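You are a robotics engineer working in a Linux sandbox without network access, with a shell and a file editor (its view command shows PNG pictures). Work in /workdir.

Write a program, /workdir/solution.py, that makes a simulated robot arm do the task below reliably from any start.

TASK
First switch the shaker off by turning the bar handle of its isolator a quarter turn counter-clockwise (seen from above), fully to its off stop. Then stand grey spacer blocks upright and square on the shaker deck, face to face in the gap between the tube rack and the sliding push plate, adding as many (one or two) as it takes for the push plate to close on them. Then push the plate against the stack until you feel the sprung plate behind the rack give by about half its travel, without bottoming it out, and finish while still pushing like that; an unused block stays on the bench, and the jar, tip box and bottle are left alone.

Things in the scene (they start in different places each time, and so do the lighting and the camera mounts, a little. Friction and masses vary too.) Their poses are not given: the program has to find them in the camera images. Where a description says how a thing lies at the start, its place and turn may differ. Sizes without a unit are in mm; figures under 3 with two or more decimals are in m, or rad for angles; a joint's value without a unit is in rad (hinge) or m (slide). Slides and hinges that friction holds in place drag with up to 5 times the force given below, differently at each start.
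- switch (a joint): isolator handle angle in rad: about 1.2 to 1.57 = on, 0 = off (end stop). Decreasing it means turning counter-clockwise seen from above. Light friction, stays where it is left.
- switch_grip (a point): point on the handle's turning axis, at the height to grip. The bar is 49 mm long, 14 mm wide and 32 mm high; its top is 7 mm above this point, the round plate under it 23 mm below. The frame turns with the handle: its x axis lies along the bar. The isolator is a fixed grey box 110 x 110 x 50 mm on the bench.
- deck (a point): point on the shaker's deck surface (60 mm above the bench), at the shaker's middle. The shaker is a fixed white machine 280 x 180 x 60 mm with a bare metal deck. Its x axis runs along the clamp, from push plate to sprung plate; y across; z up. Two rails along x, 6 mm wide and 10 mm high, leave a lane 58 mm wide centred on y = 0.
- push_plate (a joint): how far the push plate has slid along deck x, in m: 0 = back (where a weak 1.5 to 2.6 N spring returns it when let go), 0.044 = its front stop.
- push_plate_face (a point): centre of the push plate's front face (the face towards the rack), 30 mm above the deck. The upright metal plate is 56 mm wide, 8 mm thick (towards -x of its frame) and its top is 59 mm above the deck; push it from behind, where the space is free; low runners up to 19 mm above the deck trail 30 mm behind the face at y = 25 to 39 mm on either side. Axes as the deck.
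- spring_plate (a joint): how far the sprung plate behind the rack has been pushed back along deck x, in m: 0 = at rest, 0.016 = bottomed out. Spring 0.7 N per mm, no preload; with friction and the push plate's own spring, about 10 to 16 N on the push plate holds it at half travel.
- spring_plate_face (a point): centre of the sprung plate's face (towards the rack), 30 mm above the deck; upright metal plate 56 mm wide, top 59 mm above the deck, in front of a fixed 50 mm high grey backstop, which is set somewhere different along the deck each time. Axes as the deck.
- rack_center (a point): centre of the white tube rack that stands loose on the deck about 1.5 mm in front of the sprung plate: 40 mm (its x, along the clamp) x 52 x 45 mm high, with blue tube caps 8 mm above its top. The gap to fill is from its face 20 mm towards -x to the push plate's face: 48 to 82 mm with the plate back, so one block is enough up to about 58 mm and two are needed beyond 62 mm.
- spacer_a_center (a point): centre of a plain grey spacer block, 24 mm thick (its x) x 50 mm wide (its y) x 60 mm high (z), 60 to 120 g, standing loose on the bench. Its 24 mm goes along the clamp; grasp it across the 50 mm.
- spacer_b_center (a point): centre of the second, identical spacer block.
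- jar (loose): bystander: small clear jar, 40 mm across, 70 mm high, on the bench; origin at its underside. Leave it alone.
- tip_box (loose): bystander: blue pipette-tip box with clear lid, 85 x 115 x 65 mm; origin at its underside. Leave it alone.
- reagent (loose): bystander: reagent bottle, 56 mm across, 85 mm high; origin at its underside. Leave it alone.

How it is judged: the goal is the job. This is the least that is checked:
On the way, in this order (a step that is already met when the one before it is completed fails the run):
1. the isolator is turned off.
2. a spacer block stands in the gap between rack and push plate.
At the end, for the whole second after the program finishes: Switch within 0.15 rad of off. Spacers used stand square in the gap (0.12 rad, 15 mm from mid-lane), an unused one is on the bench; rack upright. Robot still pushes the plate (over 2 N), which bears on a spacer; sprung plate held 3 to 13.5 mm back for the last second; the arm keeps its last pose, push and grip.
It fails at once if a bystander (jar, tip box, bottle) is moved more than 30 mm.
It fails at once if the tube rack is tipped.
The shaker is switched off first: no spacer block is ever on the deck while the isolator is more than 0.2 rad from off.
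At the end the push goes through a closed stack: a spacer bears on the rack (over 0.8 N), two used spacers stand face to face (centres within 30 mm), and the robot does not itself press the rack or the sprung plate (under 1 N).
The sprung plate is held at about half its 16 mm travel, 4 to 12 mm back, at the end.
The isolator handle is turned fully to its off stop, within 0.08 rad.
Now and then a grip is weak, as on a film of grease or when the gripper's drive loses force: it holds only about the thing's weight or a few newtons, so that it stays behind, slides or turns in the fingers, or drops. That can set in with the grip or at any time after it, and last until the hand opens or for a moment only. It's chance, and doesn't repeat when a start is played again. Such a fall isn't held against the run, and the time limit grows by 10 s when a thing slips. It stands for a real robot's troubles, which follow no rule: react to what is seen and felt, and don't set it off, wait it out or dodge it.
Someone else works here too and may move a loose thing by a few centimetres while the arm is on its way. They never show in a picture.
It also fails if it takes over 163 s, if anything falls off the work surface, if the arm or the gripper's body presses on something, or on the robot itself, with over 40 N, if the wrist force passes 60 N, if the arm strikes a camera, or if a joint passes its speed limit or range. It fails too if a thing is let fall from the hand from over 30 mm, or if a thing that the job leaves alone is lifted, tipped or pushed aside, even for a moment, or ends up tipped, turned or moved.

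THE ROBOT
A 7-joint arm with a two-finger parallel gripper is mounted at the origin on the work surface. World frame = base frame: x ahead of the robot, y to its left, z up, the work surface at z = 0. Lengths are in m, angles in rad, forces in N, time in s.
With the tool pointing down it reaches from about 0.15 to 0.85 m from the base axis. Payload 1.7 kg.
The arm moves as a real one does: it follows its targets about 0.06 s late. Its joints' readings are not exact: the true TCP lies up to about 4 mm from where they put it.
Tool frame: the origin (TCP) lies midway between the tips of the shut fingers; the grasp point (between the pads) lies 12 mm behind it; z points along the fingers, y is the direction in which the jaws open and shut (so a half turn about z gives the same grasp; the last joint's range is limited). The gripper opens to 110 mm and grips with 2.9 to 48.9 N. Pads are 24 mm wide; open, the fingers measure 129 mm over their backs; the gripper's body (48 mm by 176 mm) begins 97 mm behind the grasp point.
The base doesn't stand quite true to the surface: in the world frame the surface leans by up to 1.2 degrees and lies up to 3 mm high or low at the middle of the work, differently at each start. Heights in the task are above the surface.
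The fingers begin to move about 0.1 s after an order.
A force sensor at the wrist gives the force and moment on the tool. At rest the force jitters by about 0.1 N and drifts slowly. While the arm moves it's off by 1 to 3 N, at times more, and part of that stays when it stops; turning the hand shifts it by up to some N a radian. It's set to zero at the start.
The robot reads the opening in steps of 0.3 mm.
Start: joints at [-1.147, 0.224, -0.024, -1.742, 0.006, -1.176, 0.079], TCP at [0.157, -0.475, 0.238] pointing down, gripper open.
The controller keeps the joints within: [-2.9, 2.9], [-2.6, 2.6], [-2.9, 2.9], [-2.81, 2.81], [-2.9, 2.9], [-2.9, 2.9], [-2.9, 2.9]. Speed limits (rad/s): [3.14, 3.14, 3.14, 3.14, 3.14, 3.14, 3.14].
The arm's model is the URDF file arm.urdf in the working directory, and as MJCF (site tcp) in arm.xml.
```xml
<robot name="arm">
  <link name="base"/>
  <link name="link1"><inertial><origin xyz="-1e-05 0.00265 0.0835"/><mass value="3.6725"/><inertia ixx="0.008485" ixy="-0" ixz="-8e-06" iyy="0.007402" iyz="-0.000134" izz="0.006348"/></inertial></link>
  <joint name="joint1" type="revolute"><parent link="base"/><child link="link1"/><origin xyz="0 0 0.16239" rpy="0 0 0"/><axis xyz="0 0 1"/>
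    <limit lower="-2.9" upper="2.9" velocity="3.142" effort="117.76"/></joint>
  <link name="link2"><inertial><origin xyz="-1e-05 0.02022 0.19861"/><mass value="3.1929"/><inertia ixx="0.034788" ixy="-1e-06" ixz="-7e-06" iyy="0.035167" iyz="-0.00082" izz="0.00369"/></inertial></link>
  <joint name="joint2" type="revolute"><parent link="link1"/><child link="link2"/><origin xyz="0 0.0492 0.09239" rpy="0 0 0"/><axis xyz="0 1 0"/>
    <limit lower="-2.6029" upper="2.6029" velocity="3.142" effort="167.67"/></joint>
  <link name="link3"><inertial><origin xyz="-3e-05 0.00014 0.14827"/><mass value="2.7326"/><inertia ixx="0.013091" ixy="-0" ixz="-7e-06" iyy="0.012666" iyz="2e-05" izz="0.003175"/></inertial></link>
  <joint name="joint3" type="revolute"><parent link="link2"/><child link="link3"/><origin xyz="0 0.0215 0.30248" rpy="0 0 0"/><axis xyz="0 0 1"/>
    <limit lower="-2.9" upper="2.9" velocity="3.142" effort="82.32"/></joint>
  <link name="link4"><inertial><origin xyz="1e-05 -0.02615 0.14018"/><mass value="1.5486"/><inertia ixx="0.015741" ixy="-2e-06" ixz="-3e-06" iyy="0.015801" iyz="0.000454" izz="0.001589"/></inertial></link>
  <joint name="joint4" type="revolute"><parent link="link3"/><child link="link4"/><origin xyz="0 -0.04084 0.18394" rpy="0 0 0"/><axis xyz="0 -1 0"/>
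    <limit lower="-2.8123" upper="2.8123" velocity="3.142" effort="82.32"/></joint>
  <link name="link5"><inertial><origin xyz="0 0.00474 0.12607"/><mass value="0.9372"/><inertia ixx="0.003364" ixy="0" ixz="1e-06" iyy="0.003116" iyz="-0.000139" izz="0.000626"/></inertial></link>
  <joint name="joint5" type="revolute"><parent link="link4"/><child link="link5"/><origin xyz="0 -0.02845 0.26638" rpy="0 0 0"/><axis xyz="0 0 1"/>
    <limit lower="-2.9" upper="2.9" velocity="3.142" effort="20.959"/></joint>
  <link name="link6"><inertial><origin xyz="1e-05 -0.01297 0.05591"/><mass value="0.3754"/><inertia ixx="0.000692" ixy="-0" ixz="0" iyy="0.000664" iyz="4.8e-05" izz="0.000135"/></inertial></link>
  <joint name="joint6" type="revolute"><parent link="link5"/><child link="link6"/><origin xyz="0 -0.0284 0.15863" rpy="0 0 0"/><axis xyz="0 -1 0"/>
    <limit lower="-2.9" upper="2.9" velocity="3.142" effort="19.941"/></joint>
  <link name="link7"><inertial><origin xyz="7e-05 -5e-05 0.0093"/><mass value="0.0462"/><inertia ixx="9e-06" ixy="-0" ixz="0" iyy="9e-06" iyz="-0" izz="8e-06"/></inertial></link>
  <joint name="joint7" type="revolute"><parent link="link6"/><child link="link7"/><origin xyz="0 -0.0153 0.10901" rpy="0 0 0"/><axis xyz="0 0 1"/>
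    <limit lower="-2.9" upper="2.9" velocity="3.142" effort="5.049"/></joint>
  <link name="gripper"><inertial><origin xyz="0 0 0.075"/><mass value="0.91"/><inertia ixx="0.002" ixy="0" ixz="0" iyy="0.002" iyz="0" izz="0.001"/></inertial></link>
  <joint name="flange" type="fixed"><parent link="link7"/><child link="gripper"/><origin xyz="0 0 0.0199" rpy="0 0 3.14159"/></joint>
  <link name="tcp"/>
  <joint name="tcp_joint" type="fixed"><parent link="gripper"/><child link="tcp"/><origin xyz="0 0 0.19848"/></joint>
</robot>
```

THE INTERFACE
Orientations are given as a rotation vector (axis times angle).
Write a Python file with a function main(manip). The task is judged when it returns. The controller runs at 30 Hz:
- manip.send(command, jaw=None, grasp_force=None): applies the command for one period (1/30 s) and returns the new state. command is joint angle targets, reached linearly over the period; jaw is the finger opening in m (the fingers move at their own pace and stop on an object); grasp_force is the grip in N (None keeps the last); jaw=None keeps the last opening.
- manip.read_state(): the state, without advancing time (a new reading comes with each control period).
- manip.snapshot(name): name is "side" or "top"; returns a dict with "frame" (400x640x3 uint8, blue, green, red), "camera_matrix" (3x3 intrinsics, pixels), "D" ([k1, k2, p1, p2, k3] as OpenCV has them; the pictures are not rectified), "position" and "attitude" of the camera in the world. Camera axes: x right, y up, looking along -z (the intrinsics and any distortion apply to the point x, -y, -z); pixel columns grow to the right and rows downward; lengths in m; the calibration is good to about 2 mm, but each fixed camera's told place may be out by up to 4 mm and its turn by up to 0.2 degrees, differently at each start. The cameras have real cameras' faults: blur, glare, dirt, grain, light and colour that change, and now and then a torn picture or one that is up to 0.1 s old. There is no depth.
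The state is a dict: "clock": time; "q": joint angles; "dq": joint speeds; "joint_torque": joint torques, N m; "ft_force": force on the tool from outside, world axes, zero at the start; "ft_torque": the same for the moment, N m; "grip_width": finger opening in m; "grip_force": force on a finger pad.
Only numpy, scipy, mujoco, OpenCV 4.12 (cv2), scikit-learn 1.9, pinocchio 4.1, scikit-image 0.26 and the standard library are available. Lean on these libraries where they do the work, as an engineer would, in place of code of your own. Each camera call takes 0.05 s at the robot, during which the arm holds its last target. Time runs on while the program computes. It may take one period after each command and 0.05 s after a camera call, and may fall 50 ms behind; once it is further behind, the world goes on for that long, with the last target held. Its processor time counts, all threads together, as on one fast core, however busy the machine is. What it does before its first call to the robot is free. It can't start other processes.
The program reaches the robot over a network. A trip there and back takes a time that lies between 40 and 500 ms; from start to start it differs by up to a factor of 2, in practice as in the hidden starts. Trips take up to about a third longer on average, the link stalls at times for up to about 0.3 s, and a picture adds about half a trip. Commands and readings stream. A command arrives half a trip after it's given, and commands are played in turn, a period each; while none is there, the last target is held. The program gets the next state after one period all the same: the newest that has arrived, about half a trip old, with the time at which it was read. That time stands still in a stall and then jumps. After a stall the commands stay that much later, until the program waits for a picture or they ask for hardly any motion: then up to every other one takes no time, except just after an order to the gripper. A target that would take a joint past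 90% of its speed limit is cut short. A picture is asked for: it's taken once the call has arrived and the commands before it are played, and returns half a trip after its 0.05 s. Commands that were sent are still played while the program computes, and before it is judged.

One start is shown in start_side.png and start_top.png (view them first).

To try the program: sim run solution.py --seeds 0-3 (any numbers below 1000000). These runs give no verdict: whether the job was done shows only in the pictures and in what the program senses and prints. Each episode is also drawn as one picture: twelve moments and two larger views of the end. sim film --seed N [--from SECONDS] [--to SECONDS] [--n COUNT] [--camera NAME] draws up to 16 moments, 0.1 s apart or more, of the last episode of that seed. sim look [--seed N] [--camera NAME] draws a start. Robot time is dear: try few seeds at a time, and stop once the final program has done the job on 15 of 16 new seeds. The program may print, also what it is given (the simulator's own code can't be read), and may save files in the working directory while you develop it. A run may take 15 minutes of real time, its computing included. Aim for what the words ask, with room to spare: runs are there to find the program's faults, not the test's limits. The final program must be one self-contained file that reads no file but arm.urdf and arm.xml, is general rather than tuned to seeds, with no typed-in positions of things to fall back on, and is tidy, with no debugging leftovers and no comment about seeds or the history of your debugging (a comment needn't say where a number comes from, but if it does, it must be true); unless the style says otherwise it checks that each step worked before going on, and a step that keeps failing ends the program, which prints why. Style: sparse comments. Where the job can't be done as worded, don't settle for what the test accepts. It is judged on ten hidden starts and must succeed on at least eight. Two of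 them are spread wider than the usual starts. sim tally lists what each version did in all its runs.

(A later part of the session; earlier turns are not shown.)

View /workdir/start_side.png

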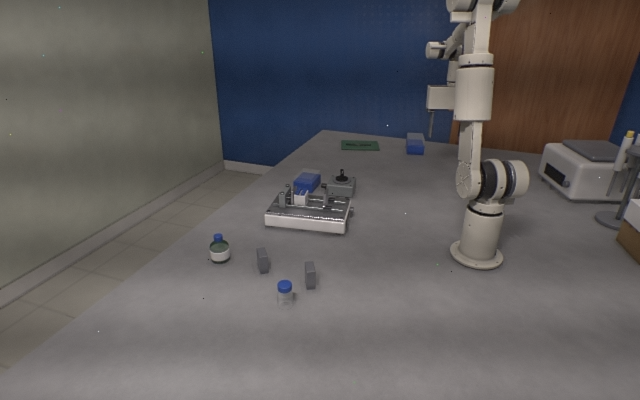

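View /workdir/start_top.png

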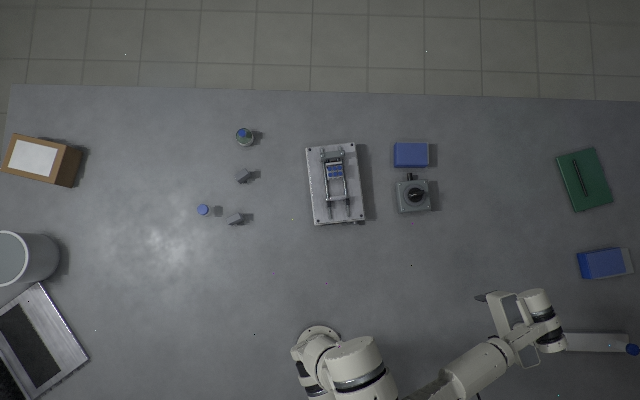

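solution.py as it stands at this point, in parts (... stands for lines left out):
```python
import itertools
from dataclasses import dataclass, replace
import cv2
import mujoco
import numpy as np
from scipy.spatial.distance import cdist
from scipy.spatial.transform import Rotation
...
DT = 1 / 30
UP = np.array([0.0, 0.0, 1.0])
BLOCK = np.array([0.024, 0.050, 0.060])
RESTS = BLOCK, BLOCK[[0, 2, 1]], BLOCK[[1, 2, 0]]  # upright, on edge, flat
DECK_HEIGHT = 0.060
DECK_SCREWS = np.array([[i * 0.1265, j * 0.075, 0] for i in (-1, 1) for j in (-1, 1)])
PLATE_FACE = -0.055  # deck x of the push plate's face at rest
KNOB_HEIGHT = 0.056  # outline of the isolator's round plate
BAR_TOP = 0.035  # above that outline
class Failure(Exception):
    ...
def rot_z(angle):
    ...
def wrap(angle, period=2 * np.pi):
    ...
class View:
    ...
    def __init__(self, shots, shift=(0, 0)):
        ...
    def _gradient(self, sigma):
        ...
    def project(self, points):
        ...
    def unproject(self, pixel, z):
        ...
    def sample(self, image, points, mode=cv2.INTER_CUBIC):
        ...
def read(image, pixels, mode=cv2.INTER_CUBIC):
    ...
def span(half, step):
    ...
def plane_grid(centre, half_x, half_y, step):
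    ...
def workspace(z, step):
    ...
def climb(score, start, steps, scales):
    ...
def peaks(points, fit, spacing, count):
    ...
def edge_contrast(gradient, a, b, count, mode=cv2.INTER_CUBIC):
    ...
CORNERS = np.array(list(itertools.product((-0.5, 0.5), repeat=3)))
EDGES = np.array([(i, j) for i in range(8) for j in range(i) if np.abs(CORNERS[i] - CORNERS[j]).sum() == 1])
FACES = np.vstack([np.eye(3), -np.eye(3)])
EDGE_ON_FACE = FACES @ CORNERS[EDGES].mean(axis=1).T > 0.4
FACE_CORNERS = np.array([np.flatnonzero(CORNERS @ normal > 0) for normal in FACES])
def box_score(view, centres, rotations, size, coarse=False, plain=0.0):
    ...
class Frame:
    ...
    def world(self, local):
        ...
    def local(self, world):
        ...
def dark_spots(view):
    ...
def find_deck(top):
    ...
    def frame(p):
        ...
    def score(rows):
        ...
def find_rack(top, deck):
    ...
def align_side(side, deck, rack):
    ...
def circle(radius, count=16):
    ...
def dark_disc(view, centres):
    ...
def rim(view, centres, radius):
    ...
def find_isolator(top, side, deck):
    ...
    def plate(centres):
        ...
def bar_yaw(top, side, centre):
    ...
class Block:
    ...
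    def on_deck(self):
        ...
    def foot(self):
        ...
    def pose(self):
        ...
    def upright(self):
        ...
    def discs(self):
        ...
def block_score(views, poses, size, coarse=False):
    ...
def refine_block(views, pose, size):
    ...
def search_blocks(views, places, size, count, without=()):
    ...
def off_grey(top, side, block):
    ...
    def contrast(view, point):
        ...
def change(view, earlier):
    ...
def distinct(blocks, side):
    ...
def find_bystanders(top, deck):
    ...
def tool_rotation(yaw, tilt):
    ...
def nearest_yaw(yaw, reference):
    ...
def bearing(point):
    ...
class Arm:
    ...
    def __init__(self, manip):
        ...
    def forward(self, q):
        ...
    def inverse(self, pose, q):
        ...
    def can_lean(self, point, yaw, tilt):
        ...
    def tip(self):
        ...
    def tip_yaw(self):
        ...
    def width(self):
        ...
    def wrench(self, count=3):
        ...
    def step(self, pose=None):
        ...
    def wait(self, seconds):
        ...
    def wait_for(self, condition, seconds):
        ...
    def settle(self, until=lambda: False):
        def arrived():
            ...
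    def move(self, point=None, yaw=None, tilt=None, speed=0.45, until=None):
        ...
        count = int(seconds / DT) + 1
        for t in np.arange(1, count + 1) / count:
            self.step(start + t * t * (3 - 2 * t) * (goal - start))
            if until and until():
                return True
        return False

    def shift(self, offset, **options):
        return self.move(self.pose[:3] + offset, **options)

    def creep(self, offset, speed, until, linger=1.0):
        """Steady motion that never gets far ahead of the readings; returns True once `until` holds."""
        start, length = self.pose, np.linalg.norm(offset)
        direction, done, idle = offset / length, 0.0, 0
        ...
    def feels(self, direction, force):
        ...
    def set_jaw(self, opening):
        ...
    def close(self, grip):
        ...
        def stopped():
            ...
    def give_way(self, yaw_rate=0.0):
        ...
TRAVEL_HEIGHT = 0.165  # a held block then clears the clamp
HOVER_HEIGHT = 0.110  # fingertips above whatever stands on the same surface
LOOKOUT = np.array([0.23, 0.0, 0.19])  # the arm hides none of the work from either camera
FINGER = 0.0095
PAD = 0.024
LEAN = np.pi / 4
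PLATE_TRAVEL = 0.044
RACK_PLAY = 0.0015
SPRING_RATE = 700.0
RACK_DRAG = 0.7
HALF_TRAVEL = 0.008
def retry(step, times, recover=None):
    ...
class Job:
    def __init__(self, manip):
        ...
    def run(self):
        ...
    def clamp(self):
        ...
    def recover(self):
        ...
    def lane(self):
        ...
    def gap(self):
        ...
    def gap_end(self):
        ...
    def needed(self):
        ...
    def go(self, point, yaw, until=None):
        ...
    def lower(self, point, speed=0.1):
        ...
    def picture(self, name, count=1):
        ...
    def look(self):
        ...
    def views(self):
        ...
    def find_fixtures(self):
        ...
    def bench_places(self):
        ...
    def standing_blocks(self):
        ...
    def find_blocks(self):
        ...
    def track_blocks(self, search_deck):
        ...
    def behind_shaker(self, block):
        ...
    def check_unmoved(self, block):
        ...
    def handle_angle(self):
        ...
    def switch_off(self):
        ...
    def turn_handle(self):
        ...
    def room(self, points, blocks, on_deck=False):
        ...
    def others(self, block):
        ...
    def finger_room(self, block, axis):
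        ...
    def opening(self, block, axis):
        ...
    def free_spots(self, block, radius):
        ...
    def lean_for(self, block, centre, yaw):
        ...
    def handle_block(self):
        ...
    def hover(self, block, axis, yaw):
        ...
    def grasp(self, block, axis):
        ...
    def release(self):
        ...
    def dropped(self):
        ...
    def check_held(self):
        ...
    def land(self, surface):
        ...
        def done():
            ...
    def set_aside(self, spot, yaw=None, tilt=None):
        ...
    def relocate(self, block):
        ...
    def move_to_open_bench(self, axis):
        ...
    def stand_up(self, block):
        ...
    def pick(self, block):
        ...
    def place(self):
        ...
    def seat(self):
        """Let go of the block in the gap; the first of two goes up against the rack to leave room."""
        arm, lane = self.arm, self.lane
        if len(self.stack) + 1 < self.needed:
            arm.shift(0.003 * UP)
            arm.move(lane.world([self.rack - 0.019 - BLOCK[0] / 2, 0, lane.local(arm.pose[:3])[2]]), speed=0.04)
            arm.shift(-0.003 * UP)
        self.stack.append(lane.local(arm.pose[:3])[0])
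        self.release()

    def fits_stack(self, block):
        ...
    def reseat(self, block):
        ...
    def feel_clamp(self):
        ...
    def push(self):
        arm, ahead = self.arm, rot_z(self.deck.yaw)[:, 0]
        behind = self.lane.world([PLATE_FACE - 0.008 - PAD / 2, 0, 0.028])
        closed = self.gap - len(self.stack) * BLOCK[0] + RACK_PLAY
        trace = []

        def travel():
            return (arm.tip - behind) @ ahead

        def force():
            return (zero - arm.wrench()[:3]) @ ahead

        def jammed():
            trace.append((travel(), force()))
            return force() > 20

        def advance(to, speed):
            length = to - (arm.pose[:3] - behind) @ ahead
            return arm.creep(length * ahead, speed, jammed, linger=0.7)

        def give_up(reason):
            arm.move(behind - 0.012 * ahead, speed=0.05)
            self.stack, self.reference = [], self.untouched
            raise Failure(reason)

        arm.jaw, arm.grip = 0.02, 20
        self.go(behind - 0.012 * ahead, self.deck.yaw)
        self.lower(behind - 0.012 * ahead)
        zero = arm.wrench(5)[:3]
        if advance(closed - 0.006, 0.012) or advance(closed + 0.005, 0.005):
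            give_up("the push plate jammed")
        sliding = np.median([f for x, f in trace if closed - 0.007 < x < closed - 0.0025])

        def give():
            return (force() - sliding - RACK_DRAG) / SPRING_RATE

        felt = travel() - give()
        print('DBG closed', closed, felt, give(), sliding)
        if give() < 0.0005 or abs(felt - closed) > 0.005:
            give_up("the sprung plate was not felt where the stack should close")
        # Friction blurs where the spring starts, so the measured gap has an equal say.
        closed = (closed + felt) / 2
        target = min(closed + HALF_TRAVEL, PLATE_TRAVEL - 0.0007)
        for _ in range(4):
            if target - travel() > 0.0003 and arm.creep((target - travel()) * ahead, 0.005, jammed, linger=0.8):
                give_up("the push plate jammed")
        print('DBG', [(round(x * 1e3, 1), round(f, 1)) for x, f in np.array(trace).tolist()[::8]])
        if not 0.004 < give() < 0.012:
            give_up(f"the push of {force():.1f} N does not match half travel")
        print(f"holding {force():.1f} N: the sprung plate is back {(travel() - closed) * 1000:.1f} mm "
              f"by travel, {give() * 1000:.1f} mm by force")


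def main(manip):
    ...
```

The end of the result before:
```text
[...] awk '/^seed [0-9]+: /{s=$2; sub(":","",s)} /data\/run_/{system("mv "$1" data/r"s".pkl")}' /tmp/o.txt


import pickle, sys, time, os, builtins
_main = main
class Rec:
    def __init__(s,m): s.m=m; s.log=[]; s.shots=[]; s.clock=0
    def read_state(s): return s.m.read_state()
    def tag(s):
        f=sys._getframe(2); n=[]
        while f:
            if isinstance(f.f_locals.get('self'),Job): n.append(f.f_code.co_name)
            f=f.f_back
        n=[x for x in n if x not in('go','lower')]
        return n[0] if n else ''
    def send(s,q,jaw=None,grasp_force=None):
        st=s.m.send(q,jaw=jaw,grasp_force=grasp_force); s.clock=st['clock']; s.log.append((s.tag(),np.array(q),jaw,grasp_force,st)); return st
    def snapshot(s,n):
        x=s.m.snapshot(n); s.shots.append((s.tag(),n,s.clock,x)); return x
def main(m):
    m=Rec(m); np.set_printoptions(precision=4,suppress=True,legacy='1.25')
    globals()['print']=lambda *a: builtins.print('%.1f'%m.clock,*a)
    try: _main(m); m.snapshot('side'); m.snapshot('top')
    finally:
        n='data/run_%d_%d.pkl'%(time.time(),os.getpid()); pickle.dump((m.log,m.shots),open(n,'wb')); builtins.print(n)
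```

```bash
cd /workdir && sed -i "/print('DBG/d" solution.py && python - <<'E'
s=open('solution.py').read()
s=s.replace("""    def shift(self, offset, **options):
        return self.move(self.pose[:3] + offset, **options)""","""    def shift(self, offset):
        self.move(self.pose[:3] + offset)""")
open('solution.py','w').write(s)
E
grep -n "shift(" solution.py; grep -n DBG solution.py; python -m py_compile solution.py && python -m pyflakes solution.py; sed -n 820,846p solution.py; sim run solution.py --seeds 100-103
```

```text
510:    def shift(self, offset):
984:            arm.shift(0.003 * UP)
986:            arm.shift(-0.003 * UP)
1007:        arm.shift(0.014 * UP)
        backs = Frame(block.centre, block.yaw).world(backs[:, [axis, 1 - axis, 2]])
        return self.room(backs, self.others(block), block.on_deck).min()

    def opening(self, block, axis):
        return block.size[axis] + 2 * np.clip(self.finger_room(block, axis) / 2, 0.006, 0.014)

    def free_spots(self, block, radius):
        """Places with `radius` of free bench round them, nearest first, where both cameras see well."""
        spots = workspace(0, 0.01).reshape(-1, 3)
        near_side = (spots[:, 1] - self.deck.origin[1]) * np.sign(self.side.position[1]) > 0.08
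        spots = spots[near_side & (np.linalg.norm(spots, axis=1) < 0.68) & (spots[:, 0] > 0.28)]
        cramped = (radius - self.room(spots, self.others(block))).clip(0)
        return spots[peaks(spots, -np.linalg.norm((spots - block.centre)[:, :2], axis=1) - 10 * cramped, 0.03, 20)]

    def lean_for(self, block, centre, yaw):
        """A tool yaw and lean with which the hand has room to take the toppled block at this pose, if any."""
        hand = np.array([[x, k * y, 0] for x, y in ((0.04, 0.04), (0.08, 0.09), (0.12, 0.09)) for k in span(1, 0.5)])
        yaw = nearest_yaw(yaw + np.pi / 2, bearing(centre))
        for yaw, side in itertools.product((yaw, yaw - np.copysign(np.pi, yaw - bearing(centre))), (-1, 1)):
            room = self.room(Frame(centre, yaw).world(hand * side), self.others(block)).min()
            if room > 0.005 and self.arm.can_lean(centre, yaw, side * LEAN):
                return yaw, side * LEAN
        return None

    # ------------------------------------------------------------ handling blocks

    def handle_block(self):
seed 100: ran (87.23 s, 3.14 s of it while the program computed)
  peaks (forces smoothed over 0.04 s; joint_speed as a share of its limit): {'wrist_N': 16.07, 'joint_speed': 0.63}
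  printed:
    gap 81.4 mm: 2 block(s)
    isolator at its stop, seen 0.01 rad from off
    Trying again: something has been moved
    holding 9.1 N: the sprung plate is back 7.8 mm by travel, 8.1 mm by force
seed 101: ran (60.43 s, 2.88 s of it while the program computed)
  peaks (forces smoothed over 0.04 s; joint_speed as a share of its limit): {'wrist_N': 15.18, 'joint_speed': 0.63}
  printed:
    gap 57.0 mm: 1 block(s)
    isolator at its stop, seen -0.05 rad from off
    holding 8.9 N: the sprung plate is back 7.8 mm by travel, 7.4 mm by force
seed 102: ran (98.61 s, 2.82 s of it while the program computed)
  peaks (forces smoothed over 0.04 s; joint_speed as a share of its limit): {'wrist_N': 21.18, 'joint_speed': 0.63}; upsets: ['spacer_a was moved 26 mm at 27.6 s']
  printed:
    gap 71.4 mm: 2 block(s)
    isolator at its stop, seen 0.05 rad from off
    Trying again: the fingers met something on the way down
    Trying again: the fingers met something on the way down
    holding 7.8 N: the sprung plate is back 7.7 mm by travel, 6.3 mm by force
seed 103: stopped at 173.01 s: out of time (173.01 s, 13.55 s of it while the program computed)
  peaks (forces smoothed over 0.04 s; joint_speed as a share of its limit): {'wrist_N': 23.61, 'joint_speed': 0.63}; upsets: ['spacer_a was moved 18 mm at 27.5 s']
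  printed:
    gap 75.8 mm: 2 block(s)
    isolator at its stop, seen -0.06 rad from off
    Trying again: something has been moved
    Trying again: the push plate jammed
    Trying again: there is no room to grasp a block
    Trying again: the fingers closed to 1 mm, not 50 mm
    Trying again: something has been moved
    Trying again: the fingers closed to 50 mm, not 60 mm
seed 100 drawn, picture: /workdir/pics/film_54_100.png
seed 101 drawn, picture: /workdir/pics/film_54_101.png
seed 102 drawn, picture: /workdir/pics/film_54_102.png
seed 103 drawn, picture: /workdir/pics/film_54_103.png
4 run
```

View /workdir/pics/film_54_103.png

View /workdir/pics/film_54_102.png

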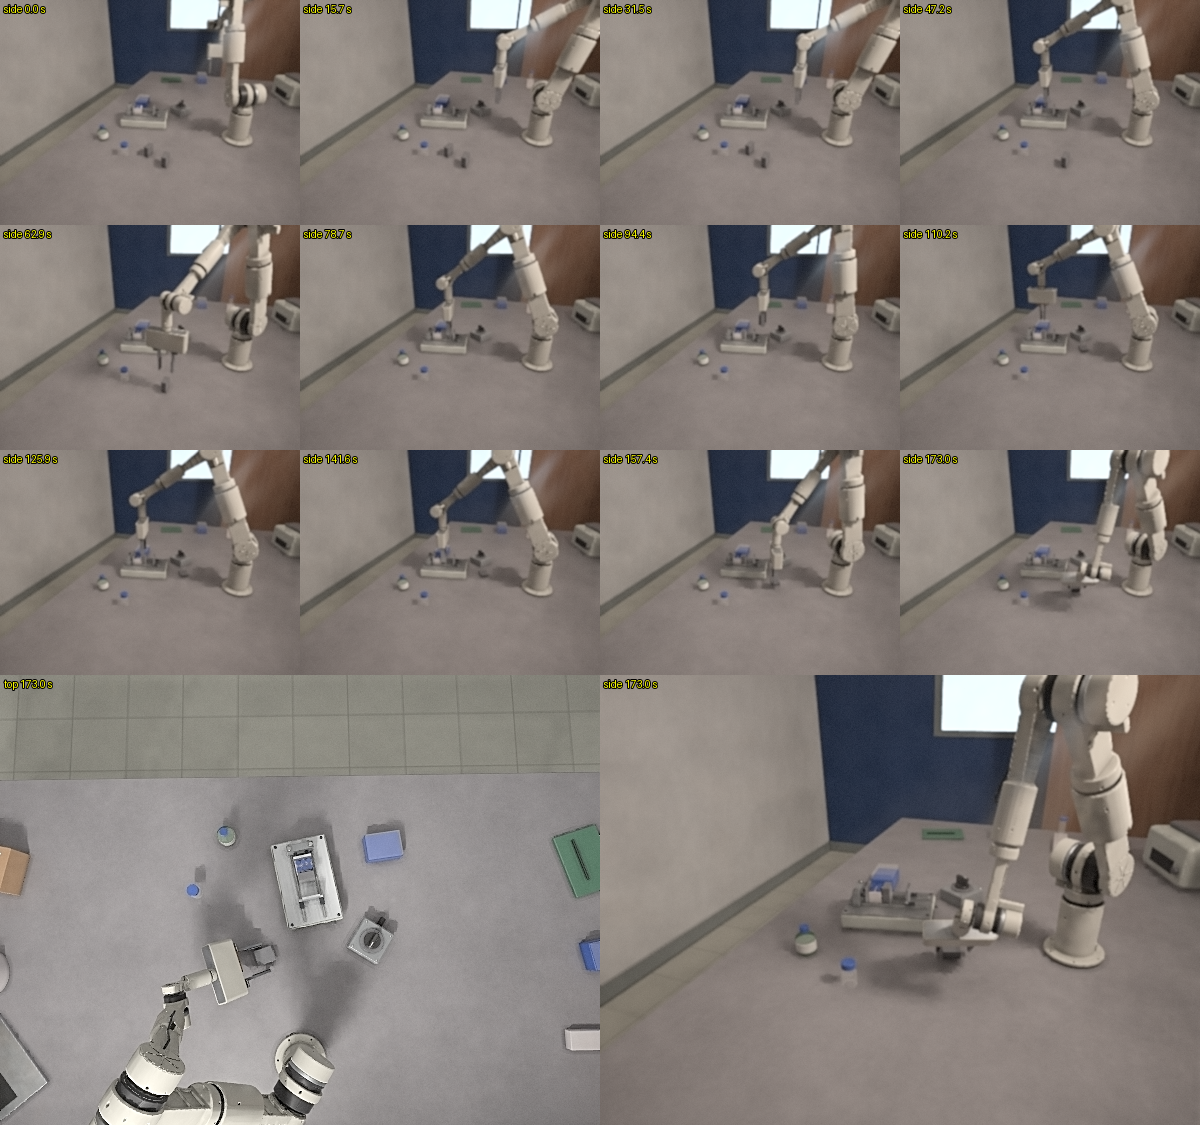

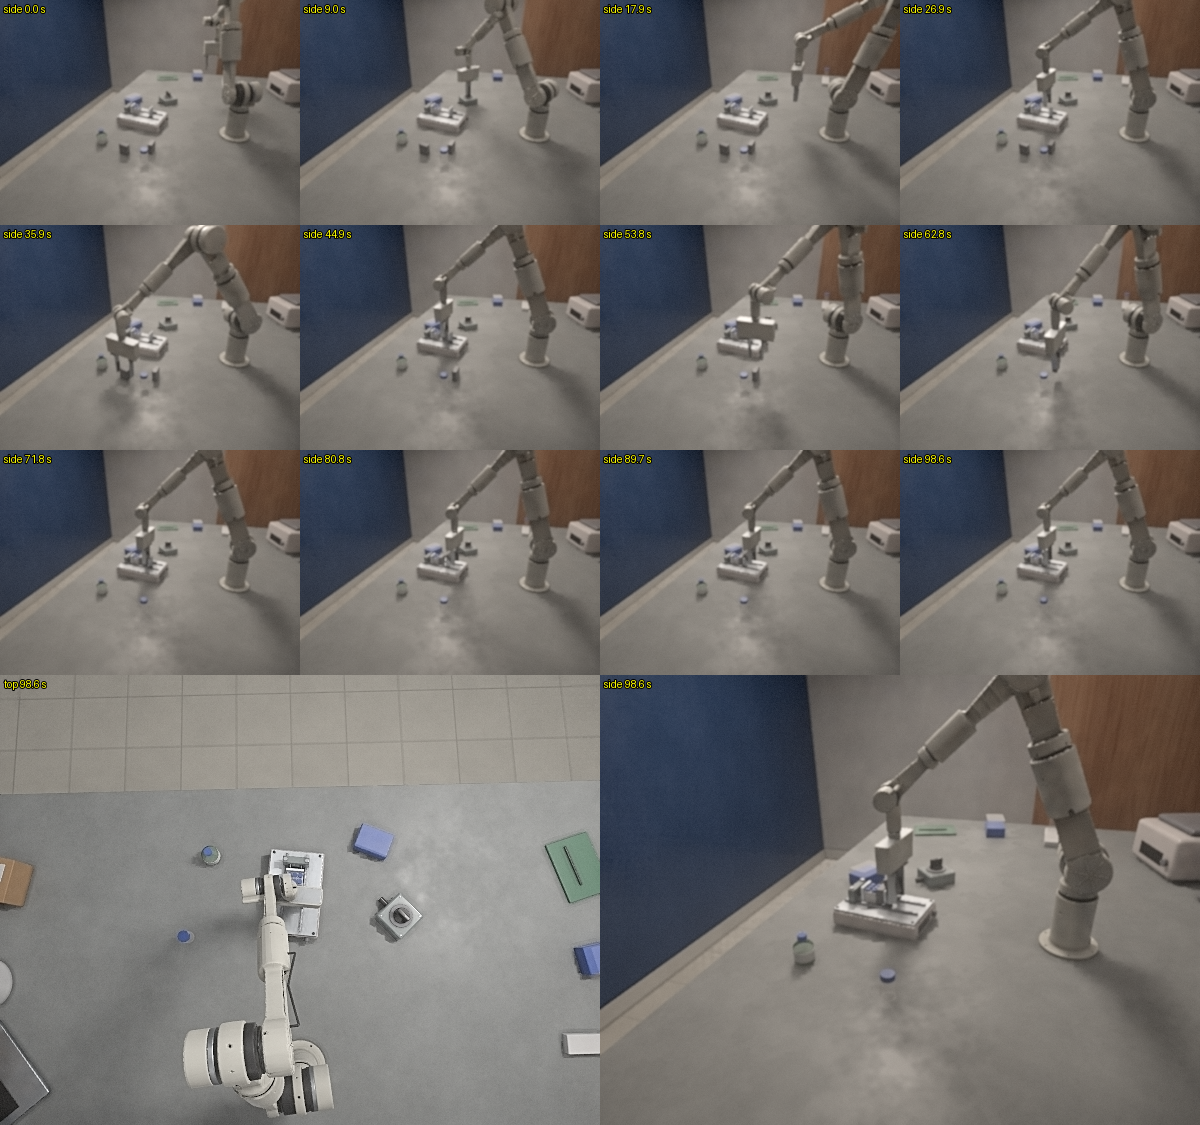

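```bash
cd /workdir && sim film --seed 103 --from 40 --to 94 --n 16 --camera side; sim film --seed 102 --from 50 --to 90 --n 16 --camera side; sim film --help
```

```text
picture: /workdir/pics/part_1_103.png
picture: /workdir/pics/part_2_102.png
usage: sim film [-h] [--seed SEED] [--from START] [--to STOP] [--n N]
                [--camera CAMERA]

options:
  -h, --help       show this help message and exit
  --seed SEED
  --from START
  --to STOP
  --n N
  --camera CAMERA
```

View /workdir/pics/part_1_103.png

View /workdir/pics/part_2_102.png

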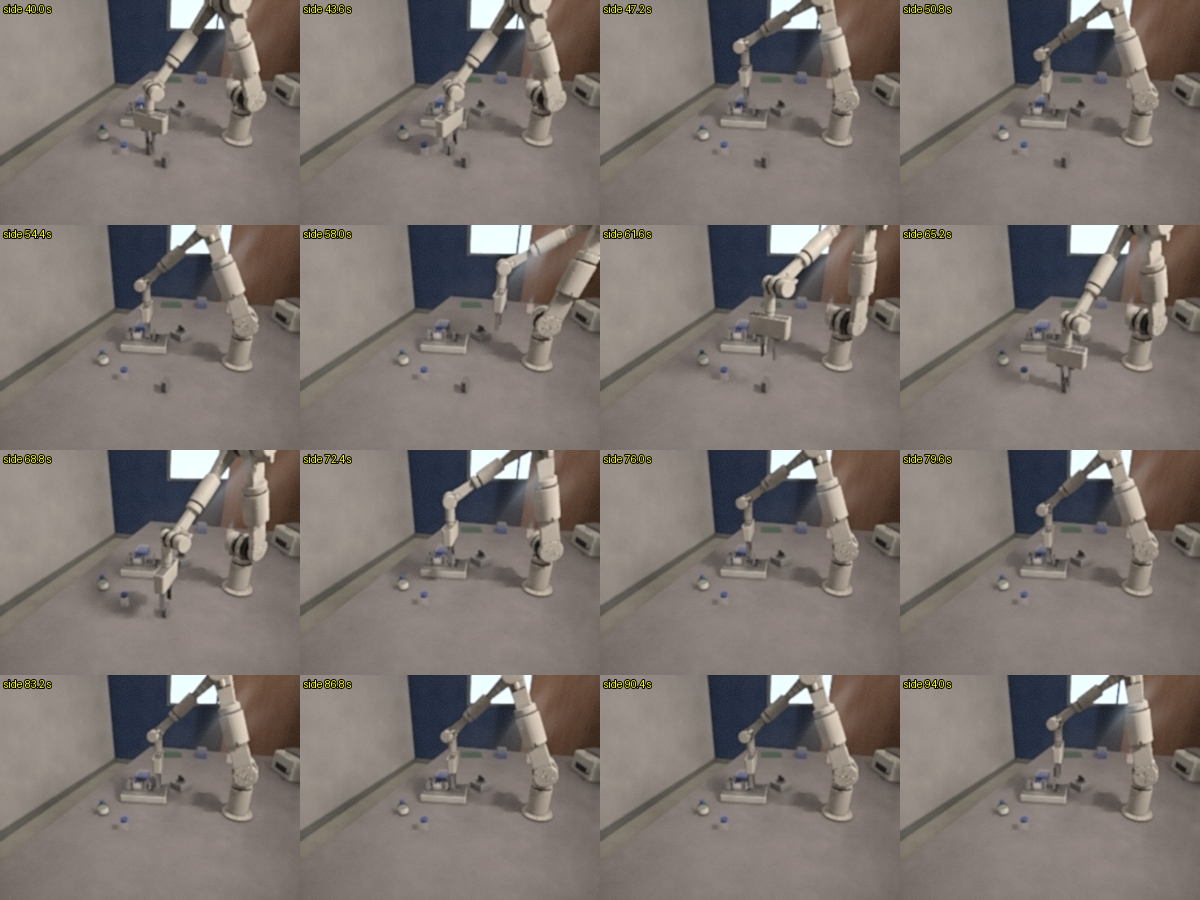

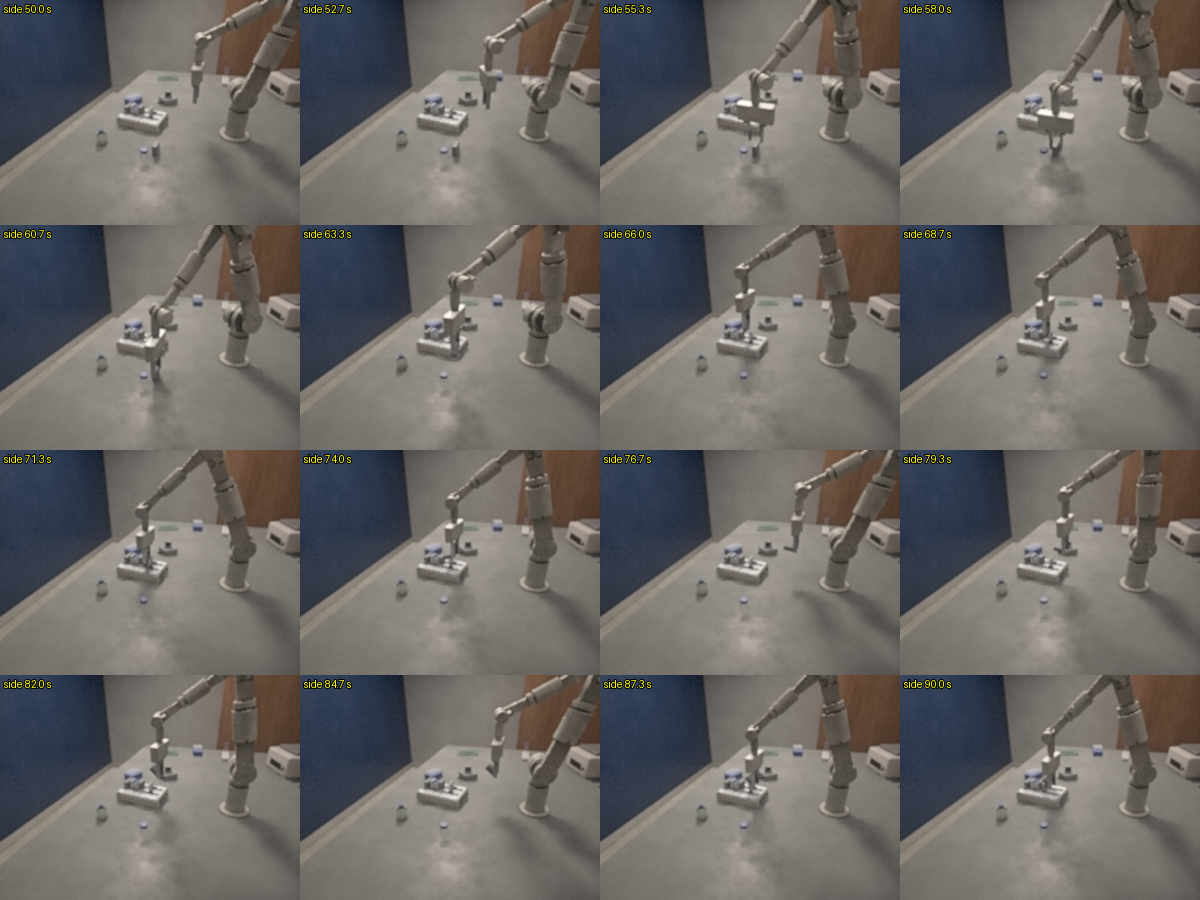

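```bash
cd /workdir && sim film --seed 100 --from 70 --to 87 --n 16 --camera side
```

View /workdir/pics/part_3_100.png

```text
picture: /workdir/pics/part_3_100.png
```

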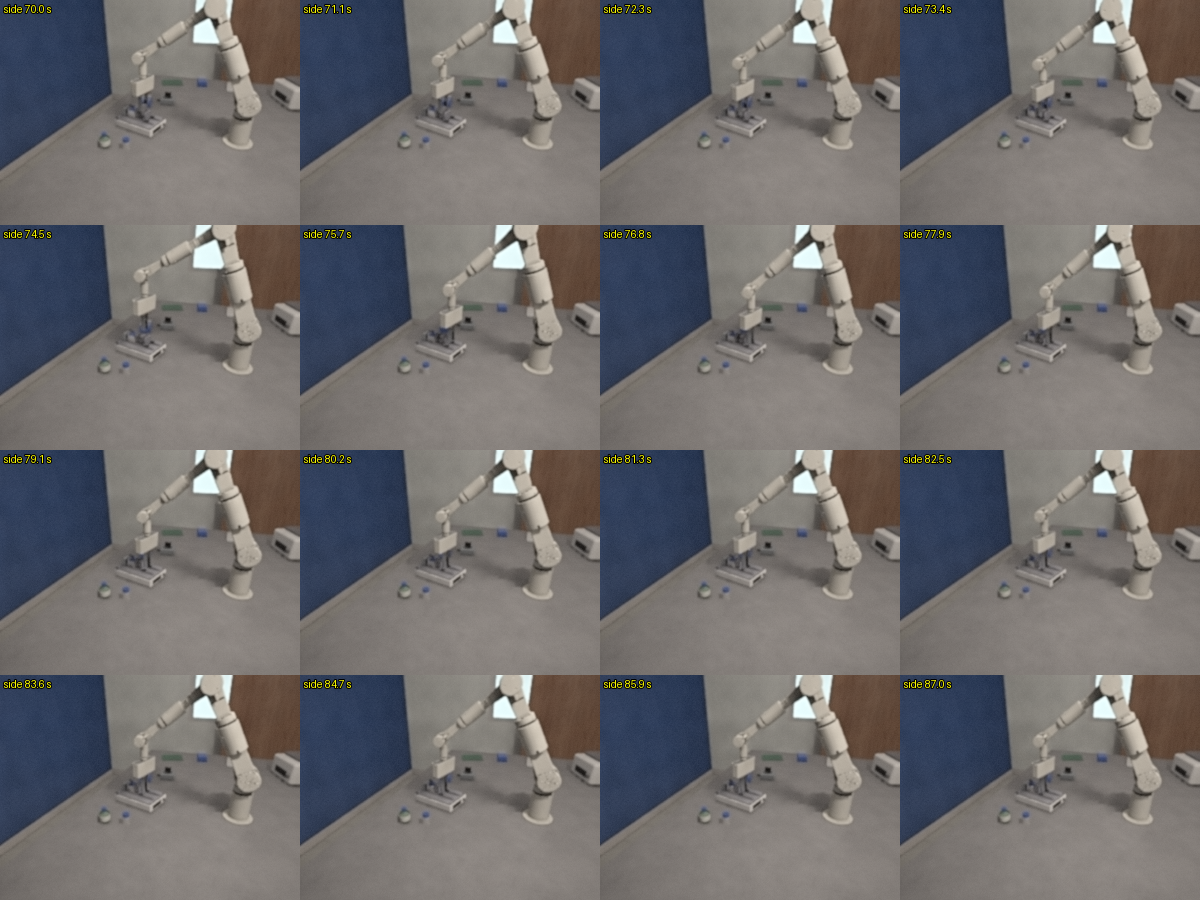

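```bash
cd /workdir && python - <<'E'
s=open('solution.py').read()
s=s.replace("""        self.stack.append(lane.local(arm.pose[:3])[0])
        self.release()
""","""        self.stack.append(lane.local(arm.pose[:3])[0])
        self.release()
        arm.move(np.r_[arm.pose[:2], TRAVEL_HEIGHT])
""")
s=s.replace("""        self.go(behind - 0.012 * ahead, self.deck.yaw)
        self.lower(behind - 0.012 * ahead)
""","""        self.go(behind - 0.012 * ahead, self.deck.yaw)
        if not arm.wait_for(lambda: arm.width < 0.022, 2.0):
            raise Failure("something is caught between the fingers")
        self.lower(behind - 0.012 * ahead)
""")
open('solution.py','w').write(s)
E
grep -n "\.jaw\b" solution.py; sim run solution.py --seeds 102-103;  sim run solution.py --seeds 30
```

```text
418:        self.jaw, self.grip = self.width, 20.0
473:        self.state = self.manip.send(self.q, jaw=self.jaw, grasp_force=self.grip)
534:        self.jaw = opening
539:        self.jaw, self.grip = 0.0, grip
770:        arm.jaw = 0.06
864:        self.arm.jaw = self.opening(block, axis)
880:        self.arm.jaw, self.held = self.held.grip_width + 0.02, None
966:        arm.jaw = self.opening(block, 1)
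1002:        arm.jaw = 0.085
1019:        arm.jaw = 0.088
1064:        arm.jaw, arm.grip = 0.02, 20
seed 102: ran (86.39 s, 1.82 s of it while the program computed)
  peaks (forces smoothed over 0.04 s; joint_speed as a share of its limit): {'wrist_N': 21.08, 'joint_speed': 0.63}; upsets: ['spacer_a was moved 26 mm at 27.3 s']
  printed:
    gap 71.4 mm: 2 block(s)
    isolator at its stop, seen 0.05 rad from off
    holding 8.8 N: the sprung plate is back 7.8 mm by travel, 8.0 mm by force
seed 103: ran (94.04 s, 2.88 s of it while the program computed)
  peaks (forces smoothed over 0.04 s; joint_speed as a share of its limit): {'wrist_N': 19.69, 'joint_speed': 0.63}; upsets: ['spacer_a was moved 18 mm at 26.7 s']
  printed:
    gap 75.8 mm: 2 block(s)
    isolator at its stop, seen -0.04 rad from off
    Trying again: something has been moved
    holding 8.6 N: the sprung plate is back 7.8 mm by travel, 7.6 mm by force
seed 102 drawn, picture: /workdir/pics/film_56_102.png
seed 103 drawn, picture: /workdir/pics/film_56_103.png
2 run
seed 30: ran (81.02 s, 1.79 s of it while the program computed)
  peaks (forces smoothed over 0.04 s; joint_speed as a share of its limit): {'wrist_N': 17.41, 'joint_speed': 0.63}
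  printed:
    gap 73.0 mm: 2 block(s)
    isolator at its stop, seen -0.06 rad from off
    holding 8.6 N: the sprung plate is back 7.8 mm by travel, 7.6 mm by force
seed 30 drawn, picture: /workdir/pics/film_57_30.png
1 run
```

View /workdir/pics/film_56_103.png

```bash
cd /workdir && sim run solution.py --seeds 200-203
```

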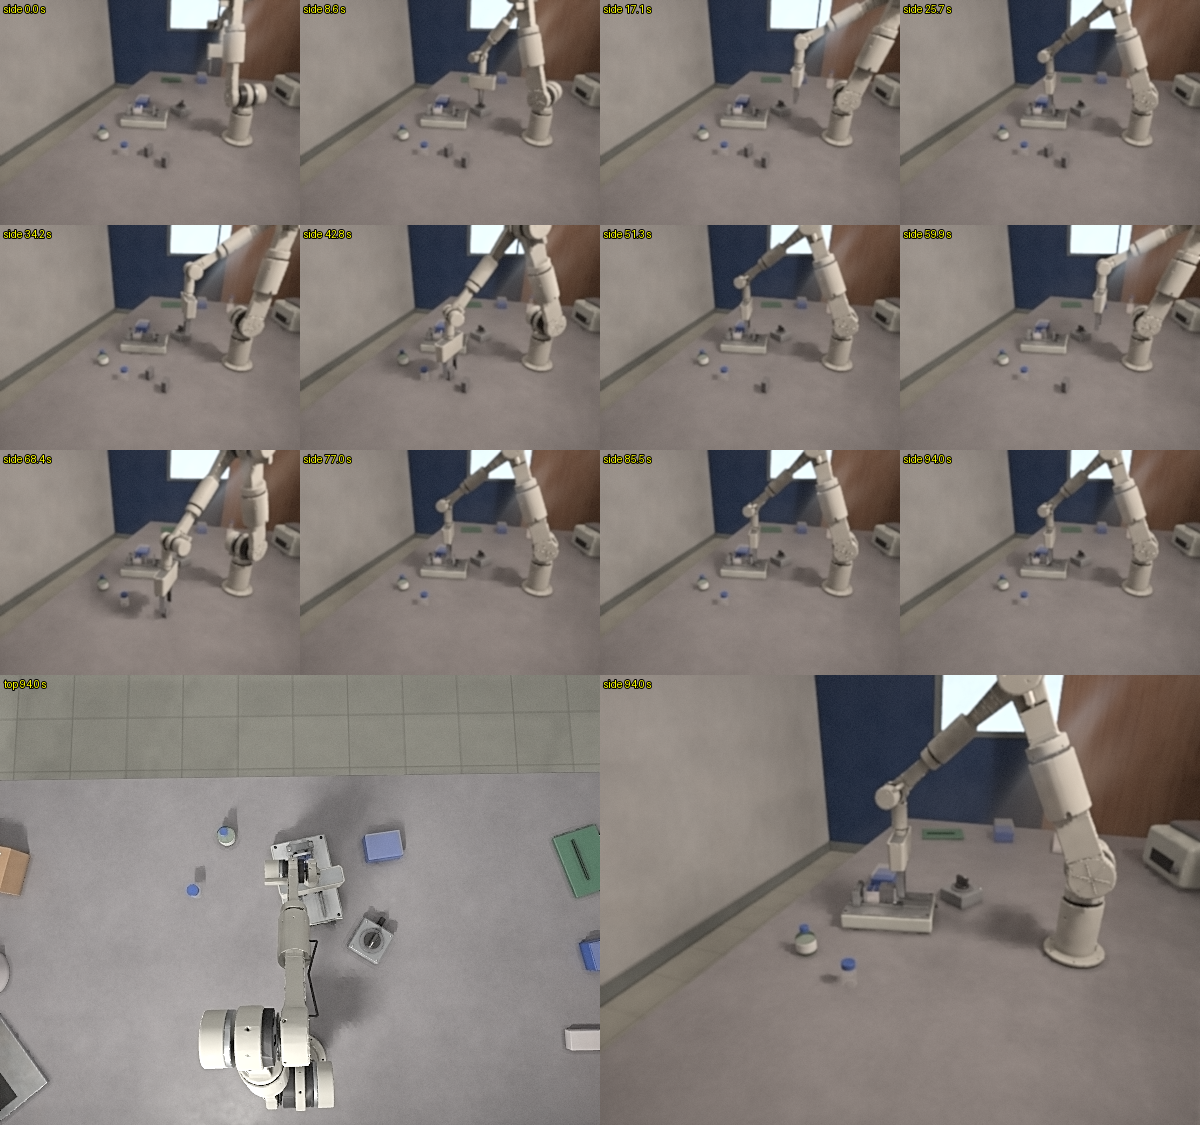

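```text
seed 200: ran (81.34 s, 2.44 s of it while the program computed)
  peaks (forces smoothed over 0.04 s; joint_speed as a share of its limit): {'wrist_N': 17.14, 'joint_speed': 0.63}
  printed:
    gap 66.2 mm: 2 block(s)
    isolator at its stop, seen -0.04 rad from off
    holding 8.5 N: the sprung plate is back 7.8 mm by travel, 7.7 mm by force
seed 201: ran (88.71 s, 2.95 s of it while the program computed)
  peaks (forces smoothed over 0.04 s; joint_speed as a share of its limit): {'wrist_N': 20.45, 'joint_speed': 0.63}
  printed:
    gap 70.6 mm: 2 block(s)
    isolator at its stop, seen -0.01 rad from off
    holding 8.9 N: the sprung plate is back 7.8 mm by travel, 7.8 mm by force
seed 202: ran (62.39 s, 2.75 s of it while the program computed)
  peaks (forces smoothed over 0.04 s; joint_speed as a share of its limit): {'wrist_N': 17.9, 'joint_speed': 0.63}
  printed:
    gap 57.4 mm: 1 block(s)
    isolator at its stop, seen -0.10 rad from off
    holding 8.0 N: the sprung plate is back 7.4 mm by travel, 6.8 mm by force
seed 203: ran (65.68 s, 2.53 s of it while the program computed)
  peaks (forces smoothed over 0.04 s; joint_speed as a share of its limit): {'wrist_N': 20.23, 'joint_speed': 0.63}; upsets: ['spacer_a was moved 23 mm at 26.9 s']
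  printed:
    gap 58.2 mm: 1 block(s)
    isolator at its stop, seen -0.11 rad from off
    holding 8.5 N: the sprung plate is back 7.2 mm by travel, 7.0 mm by force
seed 200 drawn, picture: /workdir/pics/film_61_200.png
seed 201 drawn, picture: /workdir/pics/film_61_201.png
seed 202 drawn, picture: /workdir/pics/film_61_202.png
seed 203 drawn, picture: /workdir/pics/film_61_203.png
4 run
```

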